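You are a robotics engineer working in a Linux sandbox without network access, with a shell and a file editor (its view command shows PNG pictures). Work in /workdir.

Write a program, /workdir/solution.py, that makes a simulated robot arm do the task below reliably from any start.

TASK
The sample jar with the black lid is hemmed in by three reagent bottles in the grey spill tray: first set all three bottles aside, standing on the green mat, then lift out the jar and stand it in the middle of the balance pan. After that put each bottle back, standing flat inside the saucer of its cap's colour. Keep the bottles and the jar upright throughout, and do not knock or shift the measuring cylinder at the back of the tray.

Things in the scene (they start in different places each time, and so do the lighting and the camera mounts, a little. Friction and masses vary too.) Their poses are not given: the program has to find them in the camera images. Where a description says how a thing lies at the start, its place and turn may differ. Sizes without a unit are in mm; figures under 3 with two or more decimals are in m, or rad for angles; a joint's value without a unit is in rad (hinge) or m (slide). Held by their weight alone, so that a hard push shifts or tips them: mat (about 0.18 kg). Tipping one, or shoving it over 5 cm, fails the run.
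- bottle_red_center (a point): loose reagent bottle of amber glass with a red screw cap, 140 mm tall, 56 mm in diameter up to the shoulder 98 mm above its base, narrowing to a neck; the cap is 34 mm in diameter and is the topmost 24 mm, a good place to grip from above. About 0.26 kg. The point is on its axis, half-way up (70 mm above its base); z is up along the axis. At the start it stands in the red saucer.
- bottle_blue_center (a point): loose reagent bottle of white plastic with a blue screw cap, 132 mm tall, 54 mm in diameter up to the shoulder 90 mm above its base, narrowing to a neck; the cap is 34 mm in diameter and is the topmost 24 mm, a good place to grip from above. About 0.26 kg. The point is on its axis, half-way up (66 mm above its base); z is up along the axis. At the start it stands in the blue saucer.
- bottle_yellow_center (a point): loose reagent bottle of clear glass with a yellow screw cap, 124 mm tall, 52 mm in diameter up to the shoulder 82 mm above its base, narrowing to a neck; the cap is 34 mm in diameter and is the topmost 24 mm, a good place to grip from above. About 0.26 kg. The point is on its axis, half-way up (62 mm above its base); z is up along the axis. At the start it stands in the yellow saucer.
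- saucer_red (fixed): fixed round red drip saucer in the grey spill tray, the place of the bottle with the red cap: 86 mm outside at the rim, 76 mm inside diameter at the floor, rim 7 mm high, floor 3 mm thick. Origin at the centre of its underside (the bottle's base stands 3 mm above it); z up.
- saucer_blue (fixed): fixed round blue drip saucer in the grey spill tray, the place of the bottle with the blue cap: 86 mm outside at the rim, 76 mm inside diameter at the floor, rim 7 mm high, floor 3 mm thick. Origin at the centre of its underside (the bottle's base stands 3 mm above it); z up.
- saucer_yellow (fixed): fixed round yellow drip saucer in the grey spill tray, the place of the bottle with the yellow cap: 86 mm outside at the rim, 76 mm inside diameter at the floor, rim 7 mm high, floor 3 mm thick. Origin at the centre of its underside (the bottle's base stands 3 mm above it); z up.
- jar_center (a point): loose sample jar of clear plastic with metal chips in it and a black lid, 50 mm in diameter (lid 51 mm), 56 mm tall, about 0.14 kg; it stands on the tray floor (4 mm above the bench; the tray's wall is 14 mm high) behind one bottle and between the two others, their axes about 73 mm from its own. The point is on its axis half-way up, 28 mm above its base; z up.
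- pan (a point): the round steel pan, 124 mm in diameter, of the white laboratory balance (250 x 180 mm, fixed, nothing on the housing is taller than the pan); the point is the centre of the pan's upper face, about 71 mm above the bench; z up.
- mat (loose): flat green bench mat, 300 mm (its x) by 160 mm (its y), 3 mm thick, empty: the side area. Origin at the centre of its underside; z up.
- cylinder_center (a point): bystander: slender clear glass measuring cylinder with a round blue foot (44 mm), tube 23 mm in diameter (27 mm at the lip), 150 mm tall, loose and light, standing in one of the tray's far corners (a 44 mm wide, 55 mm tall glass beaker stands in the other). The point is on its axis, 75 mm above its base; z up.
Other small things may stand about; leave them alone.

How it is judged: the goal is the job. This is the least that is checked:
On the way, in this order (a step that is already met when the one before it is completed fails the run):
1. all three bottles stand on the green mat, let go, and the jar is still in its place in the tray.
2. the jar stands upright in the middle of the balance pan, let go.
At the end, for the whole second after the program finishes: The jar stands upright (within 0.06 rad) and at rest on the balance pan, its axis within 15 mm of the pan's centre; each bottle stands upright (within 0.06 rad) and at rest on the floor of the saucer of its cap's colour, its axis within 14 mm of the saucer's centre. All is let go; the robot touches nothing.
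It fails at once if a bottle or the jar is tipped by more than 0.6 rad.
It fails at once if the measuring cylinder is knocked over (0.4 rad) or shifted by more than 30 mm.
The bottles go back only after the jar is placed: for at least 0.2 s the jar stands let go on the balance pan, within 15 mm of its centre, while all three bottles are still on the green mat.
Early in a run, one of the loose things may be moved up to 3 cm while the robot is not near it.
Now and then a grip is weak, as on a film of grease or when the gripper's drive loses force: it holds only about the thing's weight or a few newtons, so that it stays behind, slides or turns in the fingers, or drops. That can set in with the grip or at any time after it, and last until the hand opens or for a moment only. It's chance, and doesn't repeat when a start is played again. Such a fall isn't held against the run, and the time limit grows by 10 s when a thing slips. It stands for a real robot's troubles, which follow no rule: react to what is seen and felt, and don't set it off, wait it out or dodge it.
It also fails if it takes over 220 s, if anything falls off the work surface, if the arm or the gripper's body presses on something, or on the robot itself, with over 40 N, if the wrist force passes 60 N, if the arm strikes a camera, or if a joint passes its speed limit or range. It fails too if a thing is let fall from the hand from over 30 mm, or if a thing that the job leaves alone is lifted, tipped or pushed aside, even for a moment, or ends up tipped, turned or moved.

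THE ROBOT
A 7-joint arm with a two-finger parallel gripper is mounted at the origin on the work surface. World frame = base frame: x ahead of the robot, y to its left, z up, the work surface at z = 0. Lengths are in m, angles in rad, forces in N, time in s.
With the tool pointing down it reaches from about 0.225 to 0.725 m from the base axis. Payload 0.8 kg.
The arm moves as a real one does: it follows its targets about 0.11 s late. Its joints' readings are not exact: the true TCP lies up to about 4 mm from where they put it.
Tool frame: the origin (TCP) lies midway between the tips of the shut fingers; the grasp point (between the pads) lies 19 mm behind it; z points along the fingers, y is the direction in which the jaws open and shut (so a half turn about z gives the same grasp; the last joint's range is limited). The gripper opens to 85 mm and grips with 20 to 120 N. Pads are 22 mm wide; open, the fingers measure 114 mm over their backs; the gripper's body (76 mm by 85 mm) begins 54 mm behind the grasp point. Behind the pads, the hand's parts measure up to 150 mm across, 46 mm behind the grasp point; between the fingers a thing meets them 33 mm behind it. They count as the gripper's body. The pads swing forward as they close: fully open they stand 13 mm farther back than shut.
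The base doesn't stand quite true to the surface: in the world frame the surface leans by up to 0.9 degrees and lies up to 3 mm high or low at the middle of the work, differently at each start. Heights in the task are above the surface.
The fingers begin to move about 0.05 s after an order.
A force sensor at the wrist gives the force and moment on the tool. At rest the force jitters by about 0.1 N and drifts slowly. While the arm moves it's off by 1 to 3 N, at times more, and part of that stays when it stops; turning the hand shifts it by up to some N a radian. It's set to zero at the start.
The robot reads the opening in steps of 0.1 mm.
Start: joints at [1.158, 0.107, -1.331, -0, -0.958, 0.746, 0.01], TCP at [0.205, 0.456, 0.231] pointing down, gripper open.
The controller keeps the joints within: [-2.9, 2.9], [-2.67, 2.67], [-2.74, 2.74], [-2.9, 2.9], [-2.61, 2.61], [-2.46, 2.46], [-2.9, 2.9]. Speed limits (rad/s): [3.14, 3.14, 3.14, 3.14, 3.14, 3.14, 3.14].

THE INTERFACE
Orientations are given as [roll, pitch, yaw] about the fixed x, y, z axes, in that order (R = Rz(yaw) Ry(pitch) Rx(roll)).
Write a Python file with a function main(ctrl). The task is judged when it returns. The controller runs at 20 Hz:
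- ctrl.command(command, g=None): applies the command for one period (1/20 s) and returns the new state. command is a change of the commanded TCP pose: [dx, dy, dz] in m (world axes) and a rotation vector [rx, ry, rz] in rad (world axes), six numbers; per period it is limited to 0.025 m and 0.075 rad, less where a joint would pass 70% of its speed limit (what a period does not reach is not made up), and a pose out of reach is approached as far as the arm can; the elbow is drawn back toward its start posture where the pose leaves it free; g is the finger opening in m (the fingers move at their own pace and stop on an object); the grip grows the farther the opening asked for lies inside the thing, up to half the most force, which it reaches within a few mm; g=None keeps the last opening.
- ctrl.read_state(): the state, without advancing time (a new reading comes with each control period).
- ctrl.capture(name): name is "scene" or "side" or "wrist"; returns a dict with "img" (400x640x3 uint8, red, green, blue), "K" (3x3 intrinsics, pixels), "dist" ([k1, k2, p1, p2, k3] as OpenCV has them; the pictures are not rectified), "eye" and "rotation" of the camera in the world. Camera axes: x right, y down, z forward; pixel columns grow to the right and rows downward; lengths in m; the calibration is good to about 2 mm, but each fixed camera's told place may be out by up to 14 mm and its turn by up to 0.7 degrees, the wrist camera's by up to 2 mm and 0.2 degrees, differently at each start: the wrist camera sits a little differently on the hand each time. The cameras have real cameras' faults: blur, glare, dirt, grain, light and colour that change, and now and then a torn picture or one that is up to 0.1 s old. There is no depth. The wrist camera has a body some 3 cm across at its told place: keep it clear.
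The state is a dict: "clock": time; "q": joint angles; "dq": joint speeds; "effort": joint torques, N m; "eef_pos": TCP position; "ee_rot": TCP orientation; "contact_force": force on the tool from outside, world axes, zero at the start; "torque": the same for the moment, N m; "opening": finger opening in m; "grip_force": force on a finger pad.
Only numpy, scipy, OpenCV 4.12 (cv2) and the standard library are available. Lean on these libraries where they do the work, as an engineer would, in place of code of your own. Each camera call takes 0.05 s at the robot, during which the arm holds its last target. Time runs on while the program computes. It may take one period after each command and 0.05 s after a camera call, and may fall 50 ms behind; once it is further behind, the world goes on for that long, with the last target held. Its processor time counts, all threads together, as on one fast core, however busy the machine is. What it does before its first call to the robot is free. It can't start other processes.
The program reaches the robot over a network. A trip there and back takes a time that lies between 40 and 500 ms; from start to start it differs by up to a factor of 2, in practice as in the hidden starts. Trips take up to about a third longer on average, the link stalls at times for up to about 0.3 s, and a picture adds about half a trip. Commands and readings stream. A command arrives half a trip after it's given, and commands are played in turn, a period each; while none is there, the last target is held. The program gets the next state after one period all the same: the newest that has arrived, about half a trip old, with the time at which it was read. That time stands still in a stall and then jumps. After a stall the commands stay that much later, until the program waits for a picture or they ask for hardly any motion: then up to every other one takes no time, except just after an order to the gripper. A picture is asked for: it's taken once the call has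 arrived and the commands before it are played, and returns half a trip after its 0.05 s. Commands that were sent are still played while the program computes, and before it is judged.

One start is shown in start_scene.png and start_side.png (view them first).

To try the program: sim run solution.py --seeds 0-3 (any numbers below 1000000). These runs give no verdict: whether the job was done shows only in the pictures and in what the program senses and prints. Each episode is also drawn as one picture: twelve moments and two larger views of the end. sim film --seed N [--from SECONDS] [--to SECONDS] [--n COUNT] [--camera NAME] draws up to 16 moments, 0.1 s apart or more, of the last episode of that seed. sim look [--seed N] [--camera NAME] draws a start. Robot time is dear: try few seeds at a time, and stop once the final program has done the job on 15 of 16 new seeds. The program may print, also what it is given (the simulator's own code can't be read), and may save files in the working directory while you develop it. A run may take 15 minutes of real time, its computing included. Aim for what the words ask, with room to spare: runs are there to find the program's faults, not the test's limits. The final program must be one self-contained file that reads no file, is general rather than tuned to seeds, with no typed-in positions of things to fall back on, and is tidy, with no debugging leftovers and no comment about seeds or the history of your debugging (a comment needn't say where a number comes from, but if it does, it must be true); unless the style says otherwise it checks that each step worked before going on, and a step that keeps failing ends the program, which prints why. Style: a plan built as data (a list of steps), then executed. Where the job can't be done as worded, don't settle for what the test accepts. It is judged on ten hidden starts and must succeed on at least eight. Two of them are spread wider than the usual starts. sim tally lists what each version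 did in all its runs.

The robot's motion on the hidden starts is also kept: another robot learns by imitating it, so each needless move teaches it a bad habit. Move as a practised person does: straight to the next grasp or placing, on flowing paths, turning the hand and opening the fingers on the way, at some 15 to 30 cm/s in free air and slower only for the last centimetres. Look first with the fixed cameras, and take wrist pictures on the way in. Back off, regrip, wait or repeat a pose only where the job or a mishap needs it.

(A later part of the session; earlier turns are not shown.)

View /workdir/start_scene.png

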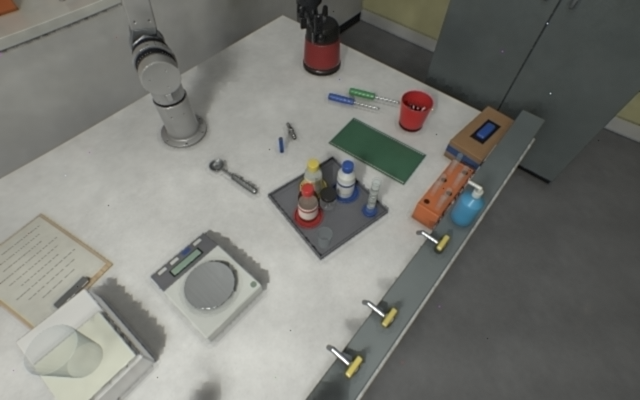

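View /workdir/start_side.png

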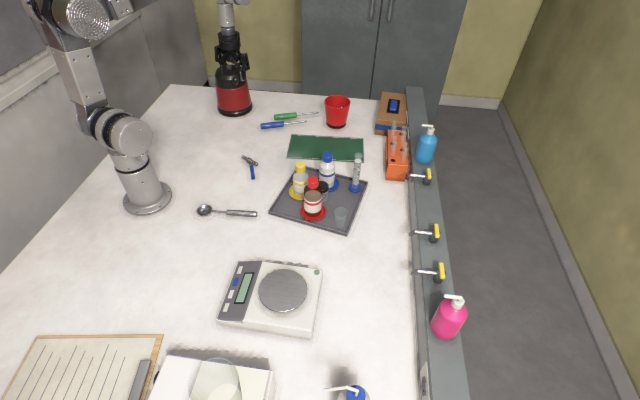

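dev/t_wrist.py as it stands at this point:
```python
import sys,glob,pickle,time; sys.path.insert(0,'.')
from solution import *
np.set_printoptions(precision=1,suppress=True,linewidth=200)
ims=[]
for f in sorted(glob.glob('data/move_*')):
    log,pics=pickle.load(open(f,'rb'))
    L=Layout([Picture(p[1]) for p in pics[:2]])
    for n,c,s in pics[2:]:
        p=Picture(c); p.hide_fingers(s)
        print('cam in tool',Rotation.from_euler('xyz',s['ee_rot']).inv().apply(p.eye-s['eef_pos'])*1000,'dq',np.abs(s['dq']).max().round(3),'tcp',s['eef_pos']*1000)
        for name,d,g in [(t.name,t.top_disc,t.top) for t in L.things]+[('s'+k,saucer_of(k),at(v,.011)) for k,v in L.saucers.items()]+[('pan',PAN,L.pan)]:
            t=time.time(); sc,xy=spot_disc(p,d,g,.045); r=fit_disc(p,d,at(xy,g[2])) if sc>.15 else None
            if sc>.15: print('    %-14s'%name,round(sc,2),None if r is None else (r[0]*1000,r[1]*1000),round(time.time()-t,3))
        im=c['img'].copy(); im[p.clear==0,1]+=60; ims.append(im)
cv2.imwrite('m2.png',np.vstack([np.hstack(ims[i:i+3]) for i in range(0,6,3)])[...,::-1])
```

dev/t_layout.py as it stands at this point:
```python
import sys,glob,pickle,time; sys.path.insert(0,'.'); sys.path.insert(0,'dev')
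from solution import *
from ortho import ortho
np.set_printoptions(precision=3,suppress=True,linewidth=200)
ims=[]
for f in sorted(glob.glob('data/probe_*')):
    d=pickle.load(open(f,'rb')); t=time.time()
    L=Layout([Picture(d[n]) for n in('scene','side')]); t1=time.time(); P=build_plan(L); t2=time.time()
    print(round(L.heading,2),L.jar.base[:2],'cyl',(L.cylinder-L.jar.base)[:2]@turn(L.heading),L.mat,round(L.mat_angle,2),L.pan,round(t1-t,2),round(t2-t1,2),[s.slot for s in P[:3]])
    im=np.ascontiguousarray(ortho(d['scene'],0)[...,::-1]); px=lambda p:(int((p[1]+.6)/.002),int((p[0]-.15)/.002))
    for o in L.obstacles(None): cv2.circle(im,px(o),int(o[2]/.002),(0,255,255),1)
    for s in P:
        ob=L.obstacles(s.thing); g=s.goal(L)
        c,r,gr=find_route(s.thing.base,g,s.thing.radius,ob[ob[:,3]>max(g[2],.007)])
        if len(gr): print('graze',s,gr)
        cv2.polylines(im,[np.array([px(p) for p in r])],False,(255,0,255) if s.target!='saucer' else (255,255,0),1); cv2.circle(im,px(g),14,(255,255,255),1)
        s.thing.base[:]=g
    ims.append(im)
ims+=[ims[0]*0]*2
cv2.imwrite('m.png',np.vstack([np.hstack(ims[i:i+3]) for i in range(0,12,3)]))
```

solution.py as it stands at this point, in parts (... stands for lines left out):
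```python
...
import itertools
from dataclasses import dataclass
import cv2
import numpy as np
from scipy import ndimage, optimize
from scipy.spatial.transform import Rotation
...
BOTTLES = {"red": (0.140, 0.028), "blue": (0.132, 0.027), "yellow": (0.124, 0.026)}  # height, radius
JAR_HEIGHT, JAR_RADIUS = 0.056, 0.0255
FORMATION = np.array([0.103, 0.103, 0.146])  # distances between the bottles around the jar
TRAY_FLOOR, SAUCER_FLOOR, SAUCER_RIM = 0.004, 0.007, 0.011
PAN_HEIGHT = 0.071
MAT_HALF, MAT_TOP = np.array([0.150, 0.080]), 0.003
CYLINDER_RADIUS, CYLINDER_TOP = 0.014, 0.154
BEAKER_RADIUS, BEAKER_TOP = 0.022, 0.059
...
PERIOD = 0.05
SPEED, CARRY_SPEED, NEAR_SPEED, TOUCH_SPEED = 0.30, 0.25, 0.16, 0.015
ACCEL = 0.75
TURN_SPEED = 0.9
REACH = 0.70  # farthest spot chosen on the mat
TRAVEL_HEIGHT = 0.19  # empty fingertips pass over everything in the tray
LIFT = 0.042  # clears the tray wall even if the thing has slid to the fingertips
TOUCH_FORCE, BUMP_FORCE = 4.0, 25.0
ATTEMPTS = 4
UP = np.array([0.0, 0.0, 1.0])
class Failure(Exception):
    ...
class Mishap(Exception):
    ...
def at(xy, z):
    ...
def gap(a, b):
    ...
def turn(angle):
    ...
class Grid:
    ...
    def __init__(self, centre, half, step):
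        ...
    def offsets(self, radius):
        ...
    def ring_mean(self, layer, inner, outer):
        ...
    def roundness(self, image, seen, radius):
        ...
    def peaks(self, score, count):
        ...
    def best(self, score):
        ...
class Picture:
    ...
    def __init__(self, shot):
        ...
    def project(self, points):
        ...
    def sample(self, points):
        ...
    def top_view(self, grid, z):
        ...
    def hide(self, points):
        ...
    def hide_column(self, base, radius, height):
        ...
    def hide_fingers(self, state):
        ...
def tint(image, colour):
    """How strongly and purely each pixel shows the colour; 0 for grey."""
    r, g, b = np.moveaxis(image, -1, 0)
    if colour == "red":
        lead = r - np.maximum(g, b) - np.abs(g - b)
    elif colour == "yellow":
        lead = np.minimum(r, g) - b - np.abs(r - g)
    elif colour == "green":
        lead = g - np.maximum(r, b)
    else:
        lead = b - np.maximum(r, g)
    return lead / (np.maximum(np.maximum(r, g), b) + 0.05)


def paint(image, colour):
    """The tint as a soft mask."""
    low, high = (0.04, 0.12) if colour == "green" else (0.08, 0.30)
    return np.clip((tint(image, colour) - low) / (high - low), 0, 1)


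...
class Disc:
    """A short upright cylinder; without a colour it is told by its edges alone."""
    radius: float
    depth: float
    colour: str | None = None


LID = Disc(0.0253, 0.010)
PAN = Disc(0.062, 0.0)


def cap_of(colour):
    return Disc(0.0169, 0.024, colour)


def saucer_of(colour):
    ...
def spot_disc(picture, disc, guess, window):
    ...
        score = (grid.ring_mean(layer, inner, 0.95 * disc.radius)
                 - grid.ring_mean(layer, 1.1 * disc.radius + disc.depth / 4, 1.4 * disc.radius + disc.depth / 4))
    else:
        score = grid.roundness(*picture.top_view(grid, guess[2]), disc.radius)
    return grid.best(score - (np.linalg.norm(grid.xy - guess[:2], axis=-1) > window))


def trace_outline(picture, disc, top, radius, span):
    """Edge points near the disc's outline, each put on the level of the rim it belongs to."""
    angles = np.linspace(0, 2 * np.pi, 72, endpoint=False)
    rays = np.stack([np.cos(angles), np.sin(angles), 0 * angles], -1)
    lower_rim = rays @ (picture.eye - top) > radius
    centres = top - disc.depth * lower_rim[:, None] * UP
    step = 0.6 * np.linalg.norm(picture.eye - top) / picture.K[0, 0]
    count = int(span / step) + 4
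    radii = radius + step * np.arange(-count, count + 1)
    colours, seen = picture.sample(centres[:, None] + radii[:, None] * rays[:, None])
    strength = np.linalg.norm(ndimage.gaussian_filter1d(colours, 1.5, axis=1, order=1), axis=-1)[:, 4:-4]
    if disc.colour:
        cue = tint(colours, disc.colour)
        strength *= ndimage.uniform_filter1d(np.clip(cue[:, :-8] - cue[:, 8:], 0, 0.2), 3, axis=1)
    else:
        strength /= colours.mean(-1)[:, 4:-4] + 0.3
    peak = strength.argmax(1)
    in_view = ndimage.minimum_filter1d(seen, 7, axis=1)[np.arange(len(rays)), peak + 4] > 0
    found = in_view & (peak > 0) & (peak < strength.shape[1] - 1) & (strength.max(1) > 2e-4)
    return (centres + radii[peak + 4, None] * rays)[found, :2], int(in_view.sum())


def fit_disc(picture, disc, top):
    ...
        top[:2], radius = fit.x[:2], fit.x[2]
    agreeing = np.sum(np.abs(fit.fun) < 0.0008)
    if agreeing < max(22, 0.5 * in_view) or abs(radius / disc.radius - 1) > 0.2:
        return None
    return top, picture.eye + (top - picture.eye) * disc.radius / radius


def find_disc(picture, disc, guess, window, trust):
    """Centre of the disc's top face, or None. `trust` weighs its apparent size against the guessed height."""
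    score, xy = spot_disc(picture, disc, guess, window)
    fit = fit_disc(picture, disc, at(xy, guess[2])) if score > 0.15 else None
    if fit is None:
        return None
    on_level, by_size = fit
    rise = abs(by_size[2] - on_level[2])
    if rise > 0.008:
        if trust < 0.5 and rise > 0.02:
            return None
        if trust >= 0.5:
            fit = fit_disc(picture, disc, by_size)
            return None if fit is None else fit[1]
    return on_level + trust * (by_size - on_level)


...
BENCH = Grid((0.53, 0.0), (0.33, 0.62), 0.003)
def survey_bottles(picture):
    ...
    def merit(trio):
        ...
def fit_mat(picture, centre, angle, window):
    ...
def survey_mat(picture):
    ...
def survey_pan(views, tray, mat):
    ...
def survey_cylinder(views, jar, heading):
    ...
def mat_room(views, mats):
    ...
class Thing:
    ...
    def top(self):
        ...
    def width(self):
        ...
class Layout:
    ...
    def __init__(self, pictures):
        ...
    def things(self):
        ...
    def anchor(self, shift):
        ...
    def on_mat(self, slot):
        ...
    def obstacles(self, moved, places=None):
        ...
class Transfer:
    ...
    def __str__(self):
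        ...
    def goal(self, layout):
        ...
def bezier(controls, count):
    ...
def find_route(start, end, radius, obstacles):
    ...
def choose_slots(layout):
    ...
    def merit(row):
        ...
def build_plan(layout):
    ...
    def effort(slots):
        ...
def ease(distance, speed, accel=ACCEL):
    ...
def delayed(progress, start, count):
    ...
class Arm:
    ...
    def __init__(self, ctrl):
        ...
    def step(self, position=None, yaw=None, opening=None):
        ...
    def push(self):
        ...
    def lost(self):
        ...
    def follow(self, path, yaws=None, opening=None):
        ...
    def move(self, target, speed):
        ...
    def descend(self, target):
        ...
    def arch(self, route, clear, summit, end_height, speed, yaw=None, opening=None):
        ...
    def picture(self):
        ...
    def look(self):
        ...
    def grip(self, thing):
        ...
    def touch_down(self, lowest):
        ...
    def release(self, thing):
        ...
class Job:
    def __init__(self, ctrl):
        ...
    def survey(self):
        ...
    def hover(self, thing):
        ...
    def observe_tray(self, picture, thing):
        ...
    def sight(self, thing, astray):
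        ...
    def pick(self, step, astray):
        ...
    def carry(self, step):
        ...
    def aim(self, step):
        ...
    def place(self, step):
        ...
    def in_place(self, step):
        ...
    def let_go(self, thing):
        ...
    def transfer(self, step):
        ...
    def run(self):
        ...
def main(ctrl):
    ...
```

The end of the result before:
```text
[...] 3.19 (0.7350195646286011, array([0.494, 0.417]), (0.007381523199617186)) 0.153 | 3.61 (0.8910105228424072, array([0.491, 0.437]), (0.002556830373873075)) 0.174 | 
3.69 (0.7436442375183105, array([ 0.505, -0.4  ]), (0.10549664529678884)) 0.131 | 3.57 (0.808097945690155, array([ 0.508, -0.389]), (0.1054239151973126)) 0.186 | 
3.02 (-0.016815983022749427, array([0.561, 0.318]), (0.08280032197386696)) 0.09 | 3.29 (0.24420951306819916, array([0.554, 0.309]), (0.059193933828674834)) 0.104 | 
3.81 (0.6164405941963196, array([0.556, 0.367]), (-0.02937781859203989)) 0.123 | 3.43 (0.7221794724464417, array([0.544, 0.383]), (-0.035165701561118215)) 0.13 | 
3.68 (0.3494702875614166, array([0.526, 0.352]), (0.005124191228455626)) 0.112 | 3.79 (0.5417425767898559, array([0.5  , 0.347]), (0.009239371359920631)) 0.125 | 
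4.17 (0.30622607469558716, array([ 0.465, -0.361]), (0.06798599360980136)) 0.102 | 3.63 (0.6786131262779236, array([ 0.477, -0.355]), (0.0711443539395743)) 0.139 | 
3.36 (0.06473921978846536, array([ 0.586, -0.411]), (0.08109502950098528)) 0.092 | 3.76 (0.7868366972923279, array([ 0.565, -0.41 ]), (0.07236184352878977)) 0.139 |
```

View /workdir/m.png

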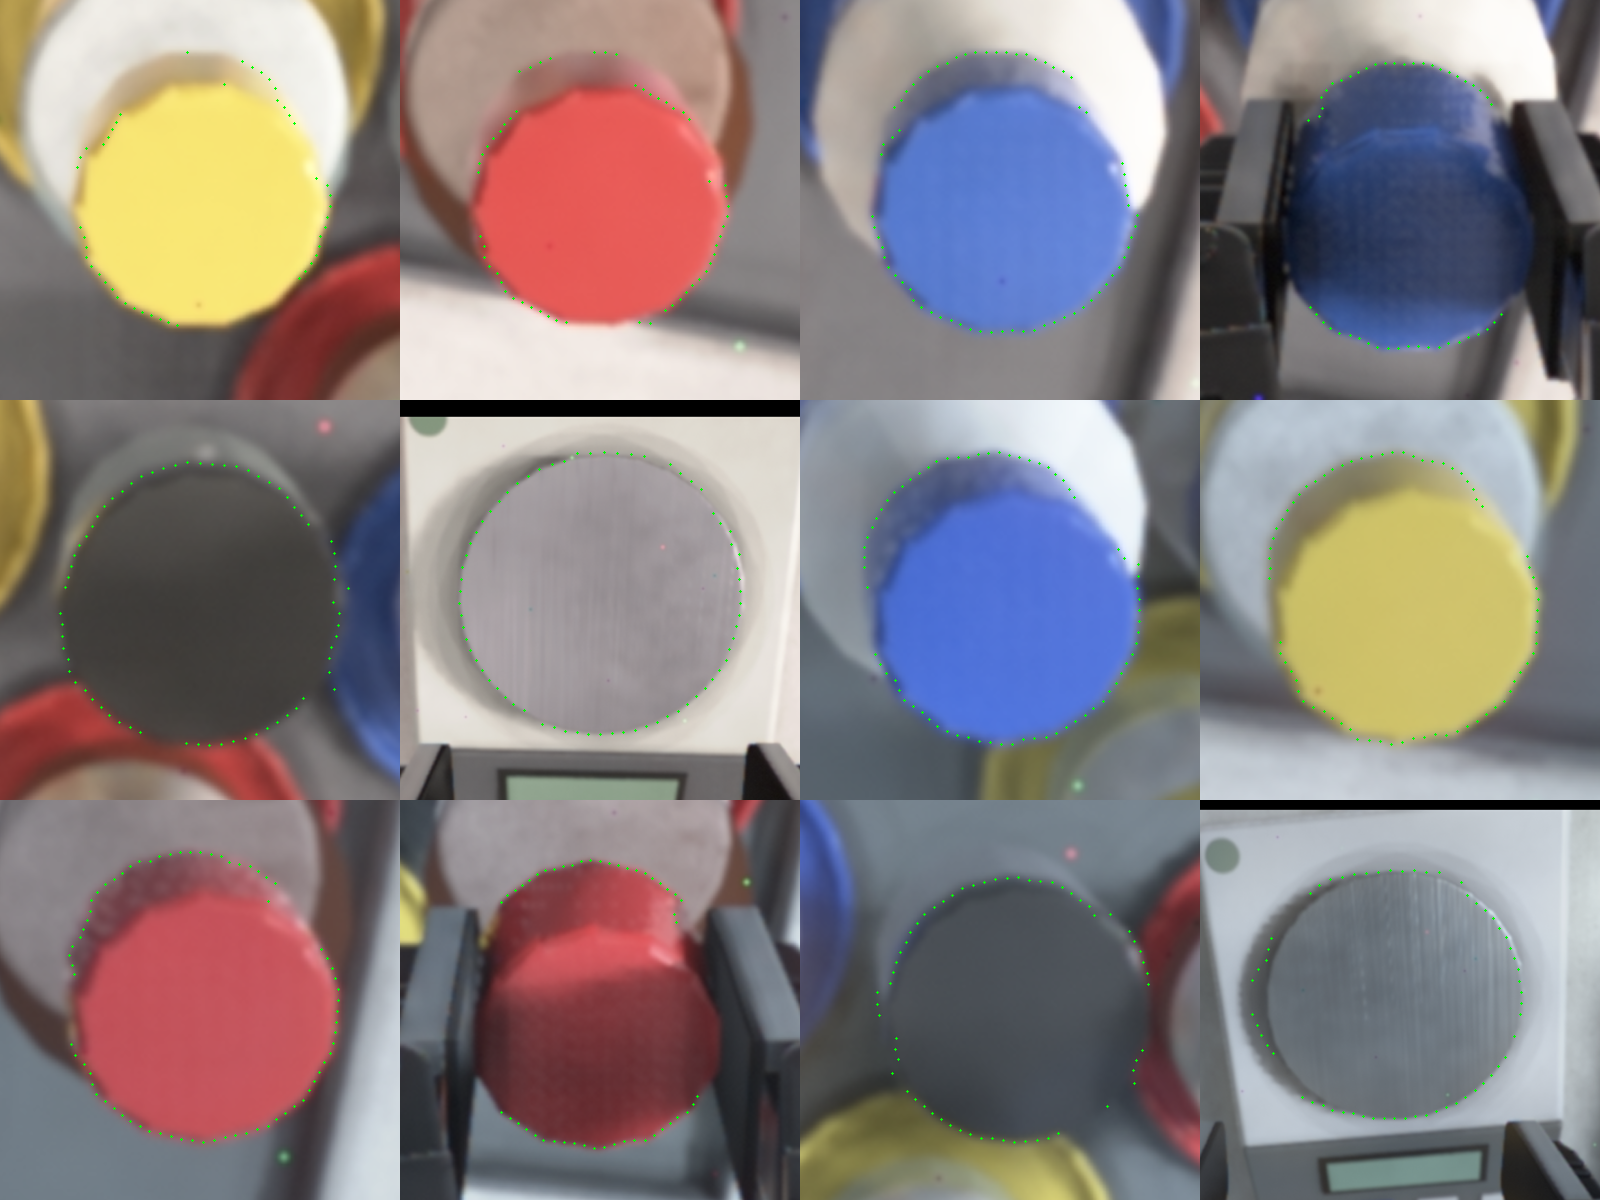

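```bash
cd /workdir; cat > dev/patch1.py <<'E'
import re
s=open('solution.py').read()
a=s.index('def trace_outline'); b=s.index('def find_disc')
s=s[:a]+'''def edge_profiles(picture, disc, top, span):
    """Edge strength along rays across the disc's outline: rays, radii, strengths, visibility."""
    angles = np.linspace(0, 2 * np.pi, 72, endpoint=False)
    rays = np.stack([np.cos(angles), np.sin(angles), 0 * angles], -1)
    lower_rim = rays @ (picture.eye - top) > disc.radius  # the side wall shows towards the camera
    centres = top - disc.depth * lower_rim[:, None] * UP
    step = 0.6 * np.linalg.norm(picture.eye - top) / picture.K[0, 0]
    count = int(span / step)
    radii = disc.radius + step * np.arange(-count, count + 1)
    colours, seen = picture.sample(centres[:, None] + radii[:, None] * rays[:, None])
    strength = np.linalg.norm(ndimage.gaussian_filter1d(colours, 1.5, axis=1, order=1), axis=-1)
    if disc.colour:
        fading = -ndimage.gaussian_filter1d(tint(colours, disc.colour), 2.5, axis=1, order=1)
        strength *= np.clip(fading / 0.008, 0, 1)
    strength /= colours.mean(-1) + 0.3
    seen = ndimage.minimum_filter1d(seen, 5, axis=1)
    return rays[:, :2], radii, strength * seen, seen > 0


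def fit_disc(picture, disc, top):
    """Centre of the disc's top face on the given level, and where its apparent size puts it."""
    rays, radii, strength, seen = edge_profiles(picture, disc, top, 0.012)
    step, rows = radii[1] - radii[0], np.arange(len(rays))

    # Every nearby circle collects votes from the edges on it; weak edges count nearly as much as strong ones.
    ridges = strength * (strength >= ndimage.maximum_filter1d(strength, 5, axis=1))
    votes = ndimage.gaussian_filter1d(ridges / (ridges + 0.015), 0.0004 / step, axis=1)
    shifts = Grid((0, 0), 0.005, 0.0005).xy.reshape(-1, 2)
    growth = np.linspace(-0.0025, 0.0025, 11)
    outward = shifts @ rays.T
    sideways = (shifts ** 2).sum(1)[:, None] - outward ** 2
    crossing = disc.radius + growth[:, None, None] + outward - sideways / (2 * disc.radius)
    columns = np.rint((crossing - radii[0]) / step).astype(int)
    tally = votes[rows, columns].sum(-1) * np.exp(-0.5 * (growth[:, None] / 0.004) ** 2)
    size, shift = np.unravel_index(np.argmax(tally), tally.shape)

    # The edge points close to the winner are then fitted.
    close = ridges * (np.abs(radii - crossing[size, shift, :, None]) < 0.0009)
    found = close.max(1) > 0.005
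    if found.sum() < max(22, 0.6 * seen[rows, columns[size, shift]].sum()):
        return None
    points = (radii[close.argmax(1), None] * rays)[found]
    x, y, radius = optimize.least_squares(lambda p: np.linalg.norm(points - p[:2], axis=1) - p[2],
                                          [*shifts[shift], disc.radius + growth[size]],
                                          loss="soft_l1", f_scale=0.0003, max_nfev=15).x
    on_level = top + (x, y, 0)
    return on_level, picture.eye + (on_level - picture.eye) * disc.radius / radius


'''+s[b:]
s=s.replace("Disc(0.0169, 0.024, colour)","Disc(0.0162, 0.024, colour)  # the flutes make the outline smaller than the cap's 34 mm")
s=s.replace("Disc(0.0253, 0.010)","Disc(0.025, 0.010)")
s=s.replace("lead = g - np.maximum(r, b)","lead = np.minimum(g - r, 2 * (g - b))")
s=s.replace("(0.04, 0.12) if","(0.06, 0.14) if")
open('solution.py','w').write(s)
E
python3 dev/patch1.py; python3 dev/t_wrist.py | sed 's/array//g;s/[][()]//g' | cut -c1-100; python3 dev/t_layout.py | sed 's/array//g'
```

View /workdir/m.png

```text
cam in tool   75.8   -6.8 -141.1 dq 0.011 tcp 699.4 105.4 194.5
    red bottle     0.4 629.4,  40.4, 147. , 631.5,  41.4, 149.7 0.007
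    blue bottle    0.57 None 0.005
    yellow bottle  0.97 712.6,  99.6, 131. , 713.2,  99.7, 132.7 0.006
    jar            0.45 696.7,  28. ,  60. , 696.6,  27.9,  59.5 0.008
    sred           0.6 626.4,  42. ,  11. , 627. ,  42.3,  12.2 0.007
    sblue          0.53 None 0.006
    syellow        0.71 713. ,  99.1,  11. , 713. ,  99.1,  11.3 0.007
cam in tool   76.8   -7.1 -144.5 dq 0.016 tcp 617.3  51.3 196.5
    red bottle     0.97 628.6,  40.1, 147. , 628.1,  39.9, 145.6 0.006
    blue bottle    1.0 684.9, -42.4, 139. , 684.8, -43.6, 136.5 0.006
    yellow bottle  0.39 None 0.005
    jar            0.23 694.4,  28.1,  60. , 694.4,  27.7,  56.3 0.007
    sred           0.64 626. ,  42.1,  11. , 626.2,  42.1,  11.6 0.007
    sblue          0.51 None 0.006
    syellow        0.41 712.3,  99.2,  11. , 712.3,  99.3,   9.8 0.007
cam in tool   75.4   -6.1 -140.1 dq 0.01 tcp 672.1 -36.8 193.7
    blue bottle    0.99 683.9, -42.6, 139. , 684.2, -42.6, 139.9 0.006
    yellow bottle  0.94 712.1, 100.3, 131. , 711.5, 102.3, 127.9 0.006
    jar            0.55 695.7,  28.1,  60. , 694.7,  29.2,  54.8 0.008
    sred           0.59 625.6,  41.6,  11. , 625.3,  41.8,  10.4 0.008
    sblue          0.65 680.9, -43.6,  11. , 680.9, -43.6,  11.2 0.007
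    syellow        0.57 711.8,  98.8,  11. , 711.8,  98.7,  11.3 0.008
cam in tool   76.1   -6.8 -142.6 dq 0.014 tcp 683.3 -41.6 116.7
    blue bottle    1.0 683.1, -42.4, 139. , 683.2, -42.4, 139.2 0.008
    jar            0.51 695.2,  27.9,  60. , 694.7,  28.4,  58.3 0.009
    sred           0.41 625.3,  41.8,  11. , 624.8,  42.1,  10.1 0.009
    sblue          0.58 680.3, -43.5,  11. , 680.5, -43.5,  11.7 0.009
    syellow        0.56 711.5,  98.9,  11. , 711.5,  98.7,  11.3 0.009
cam in tool   76.    -6.7 -141.9 dq 0.007 tcp 683.9 -41.8 117.5
    blue bottle    0.95 683.2, -41.5, 139. , 682.7, -41.6, 138.2 0.007
    jar            0.54 695.3,  28. ,  60. , 694.6,  28.7,  57.7 0.008
    sred           0.27 None 0.006
    sblue          0.58 680.3, -43.5,  11. , 680.6, -43.5,  11.8 0.007
    syellow        0.56 711.5,  98.7,  11. , 711.4,  98.8,  10.9 0.007
cam in tool   75.1   -6.9 -139.8 dq 0.018 tcp 684.  -41.8 158.2
    blue bottle    0.77 None 0.006
    yellow bottle  0.2 None 0.006
    jar            0.56 695.4,  27.9,  60. , 694.5,  28.8,  56.5 0.009
    sred           0.34 None 0.008
    sblue          0.52 680.6, -43.7,  11. , 680.7, -43.7,  11.4 0.009
    syellow        0.55 None 0.008
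cam in tool   76.4   -6.8 -143.2 dq 0.007 tcp 682.4 -41.6 112.2
    blue bottle    1.0 683.5, -41.9, 139. , 683.3, -42. , 138.8 0.007
    jar            0.52 695.3,  28. ,  60. , 694.6,  28.7,  57.7 0.008
    sred           0.39 625.1,  41.9,  11. , 625. ,  41.9,  10.9 0.007
    sblue          0.58 680.4, -43.5,  11. , 680.5, -43.5,  11.4 0.008
    syellow        0.55 711.4,  98.6,  11. , 711.4,  98.8,  10.7 0.007
cam in tool   75.7   -8.2 -141.5 dq 0.013 tcp 692.7  39.4 195.1
    red bottle     0.94 628. ,  40.6, 147. , 620.1,  40.2, 136.3 0.006
    blue bottle    0.94 684.5, -42.2, 139. , 682. , -44.9, 133.1 0.006
    yellow bottle  0.99 712.5,  99.6, 131. , 712.2,  99.8, 130.2 0.006
    jar            0.44 696. ,  28.2,  60. , 694.5,  27.8,  54.3 0.007
    sred           0.48 None 0.006
    sblue          0.61 681.2, -44.1,  11. , 681.4, -44. ,  11.6 0.007
    syellow        0.64 712.5,  98.6,  11. , 712.6,  98.4,  11.8 0.007
cam in tool   75.9   -7.1 -142.4 dq 0.01 tcp 522.8 322.5 195.6
    pan            0.5 535.9, 316.9,  71. , 535.3, 316.7,  68.4 0.013
cam in tool   75.8   -6.5 -141.2 dq 0.009 tcp 544.3 198.9 200.8
    blue bottle    1.0 552.8, 176.1, 139. , 554.6, 176.9, 144.3 0.006
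    jar            0.44 544.5, 106.2,  60. , 545. , 106.9,  62.  0.007
    sred           0.53 None 0.006
    sblue          0.64 554.5, 180.3,  11. , 555.1, 180.5,  14.2 0.007
    syellow        0.42 None 0.006
cam in tool   76.7   -6.9 -142.9 dq 0.007 tcp 463.1 137.  202. 
    red bottle     0.99 533.6,  36.9, 147. , 533.5,  34.7, 142.9 0.007
    blue bottle    0.51 None 0.005
    yellow bottle  0.97 471. , 120.1, 131. , 471.4, 120.2, 132.3 0.006
    jar            0.24 543.7, 106.5,  60. , 543.7, 106.5,  59.5 0.007
    sred           0.4 None 0.006
    sblue          0.46 555.1, 181.1,  11. , 555. , 180.9,  12.2 0.007
    syellow        0.69 472.5, 118.9,  11. , 472.9, 119.1,  13.2 0.007
cam in tool   75.6   -7.2 -141.5 dq 0.01 tcp 525.1  56.7 199.9
    red bottle     0.97 532.6,  36.5, 147. , 532.8,  36.6, 147.5 0.006
    blue bottle    1.0 552.4, 178.3, 139. , 552.3, 178.6, 138.4 0.006
    jar            0.42 543.5, 106.9,  60. , 543.2, 107.1,  58.7 0.007
    sred           0.62 533.2,  35.3,  11. , 533.5,  35.4,  12.1 0.007
    sblue          0.6 554. , 181.1,  11. , 554.3, 180.4,  13.2 0.008
    syellow        0.6 471.7, 118.5,  11. , 472.8, 118. ,  13.9 0.007
cam in tool   76.3   -6.9 -142.7 dq 0.008 tcp 534.3  41.2 130.4
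    red bottle     0.97 531.9,  37. , 147. , 531.2,  36.9, 145.9 0.007
    jar            0.4 543.1, 107. ,  60. , 543.1, 107. ,  60.  0.007
    sred           0.51 532.9,  35.5,  11. , 533.1,  35.5,  11.7 0.007
    sblue          0.62 None 0.006
    syellow        0.49 471.1, 118.7,  11. , 472.2, 118.1,  13.1 0.008
cam in tool   76.    -6.8 -141.9 dq 0.003 tcp 535.3  41.3 131.2
    red bottle     0.96 532.4,  42.1, 147. , 530.9,  42. , 144.6 0.007
    jar            0.45 543.1, 107.1,  60. , 543.2, 107. ,  60.3 0.007
    sred           0.51 532.8,  35.4,  11. , 533. ,  35.5,  11.8 0.007
    sblue          0.62 553.5, 181.4,  11. , 553.6, 181. ,  11.8 0.007
    syellow        0.25 None 0.006
cam in tool   75.8   -6.8 -141.4 dq 0.007 tcp 534.   41.2 170.9
    red bottle     0.76 None 0.007
    blue bottle    0.61 None 0.007
    jar            0.55 543.3, 107. ,  60. , 543.2, 107.1,  59.4 0.009
    sred           0.55 532.8,  35.3,  11. , 533.3,  35.4,  12.8 0.01
    sblue          0.59 553.7, 181. ,  11. , 554. , 180.4,  12.4 0.009
    syellow        0.35 None 0.008
cam in tool   75.6   -6.6 -141.  dq 0.005 tcp 535.1  41.3 128. 
    red bottle     0.97 533.,  41., 147., 532.4,  40.9, 146.1 0.007
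    jar            0.4 543. , 107.1,  60. , 543.2, 106.9,  60.5 0.007
    sred           0.48 532.6,  35.4,  11. , 532.9,  35.5,  11.9 0.007
    sblue          0.61 553.3, 181.3,  11. , 553.5, 180.9,  11.8 0.007
    syellow        0.46 471.2, 118.7,  11. , 472.1, 118.3,  12.6 0.008
cam in tool   75.4   -7.5 -141.1 dq 0.004 tcp 540.4 130.9 200.9
    red bottle     0.96 534. ,  40.4, 147. , 531.2,  37.1, 140.4 0.007
    blue bottle    1.0 552.4, 177.1, 139. , 553. , 176.7, 140.8 0.007
    yellow bottle  0.96 470.2, 120.2, 131. , 466.1, 119.6, 125.1 0.006
    jar            0.37 544. , 106.1,  60. , 543.8, 106. ,  59.4 0.008
    sred           0.45 None 0.006
    sblue          0.6 554.4, 180.7,  11. , 554.7, 180.5,  12.7 0.008
    syellow        0.52 None 0.006
cam in tool   76.1   -7.2 -141.8 dq 0.008 tcp  523.9 -301.   200.9
    pan            0.56  527.1, -319. ,   71. ,  525.5, -319.5,   65.1 0.013
-0.23 [0.564 0.024] cyl [0.104 0.083] [ 0.602 -0.323  0.003] 0.08 [0.546 0.329 0.071] 0.21 0.02 [([0.032, 0.03 ]), ([-0.04,  0.03]), ([-0.112,  0.03 ])]
-0.21 [0.685 0.033] cyl [0.099 0.08 ] [ 0.495 -0.407  0.003] -0.08 [0.521 0.323 0.071] 0.17 0.02 [([0.082, 0.02 ]), ([0.  , 0.02]), ([-0.082,  0.02 ])]
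-0.19 [0.533 0.117] cyl [0.096 0.091] [0.423 0.432 0.003] 0.09 [ 0.521 -0.307  0.071] 0.16 0.02 [([0.092, 0.03 ]), ([0.01, 0.03]), ([-0.072,  0.03 ])]
-0.07 [0.576 0.07 ] cyl [0.103 0.08 ] [0.492 0.428 0.003] -0.01 [ 0.554 -0.33   0.071] 0.17 0.02 [([ 0.072, -0.02 ]), ([-0.01, -0.02]), ([-0.092, -0.02 ])]
-0.02 [0.672 0.036] cyl [ 0.095 -0.1  ] [ 0.507 -0.395  0.003] 0.1 [0.526 0.345 0.071] 0.17 0.02 [([0.082, 0.01 ]), ([0.  , 0.01]), ([-0.082,  0.01 ])]
0.14 [0.633 0.016] cyl [ 0.101 -0.102] [0.556 0.312 0.003] 0.06 [ 0.536 -0.326  0.071] 0.16 0.02 [([ 0.072, -0.02 ]), ([-0.01, -0.02]), ([-0.092, -0.02 ])]
-0.12 [ 0.584 -0.046] cyl [ 0.097 -0.103] [0.55  0.374 0.003] -0.02 [ 0.556 -0.309  0.071] 0.16 0.02 [([ 0.052, -0.02 ]), ([-0.02, -0.02]), ([-0.092, -0.02 ])]
0.16 [0.589 0.05 ] cyl [0.097 0.076] [0.515 0.35  0.003] 0.0 [ 0.574 -0.333  0.071] 0.17 0.02 [([ 0.082, -0.01 ]), ([ 0.  , -0.01]), ([-0.082, -0.01 ])]
-0.22 [ 0.616 -0.07 ] cyl [0.102 0.078] [ 0.471 -0.359  0.003] 0.06 [0.538 0.317 0.071] 0.16 0.02 [([0.082, 0.01 ]), ([0.  , 0.01]), ([-0.082,  0.01 ])]
-0.08 [ 0.656 -0.035] cyl [ 0.093 -0.106] [ 0.573 -0.413  0.003] 0.05 [0.533 0.321 0.071] 0.16 0.02 [([0.022, 0.03 ]), ([-0.05,  0.03]), ([-0.122,  0.03 ])]
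```

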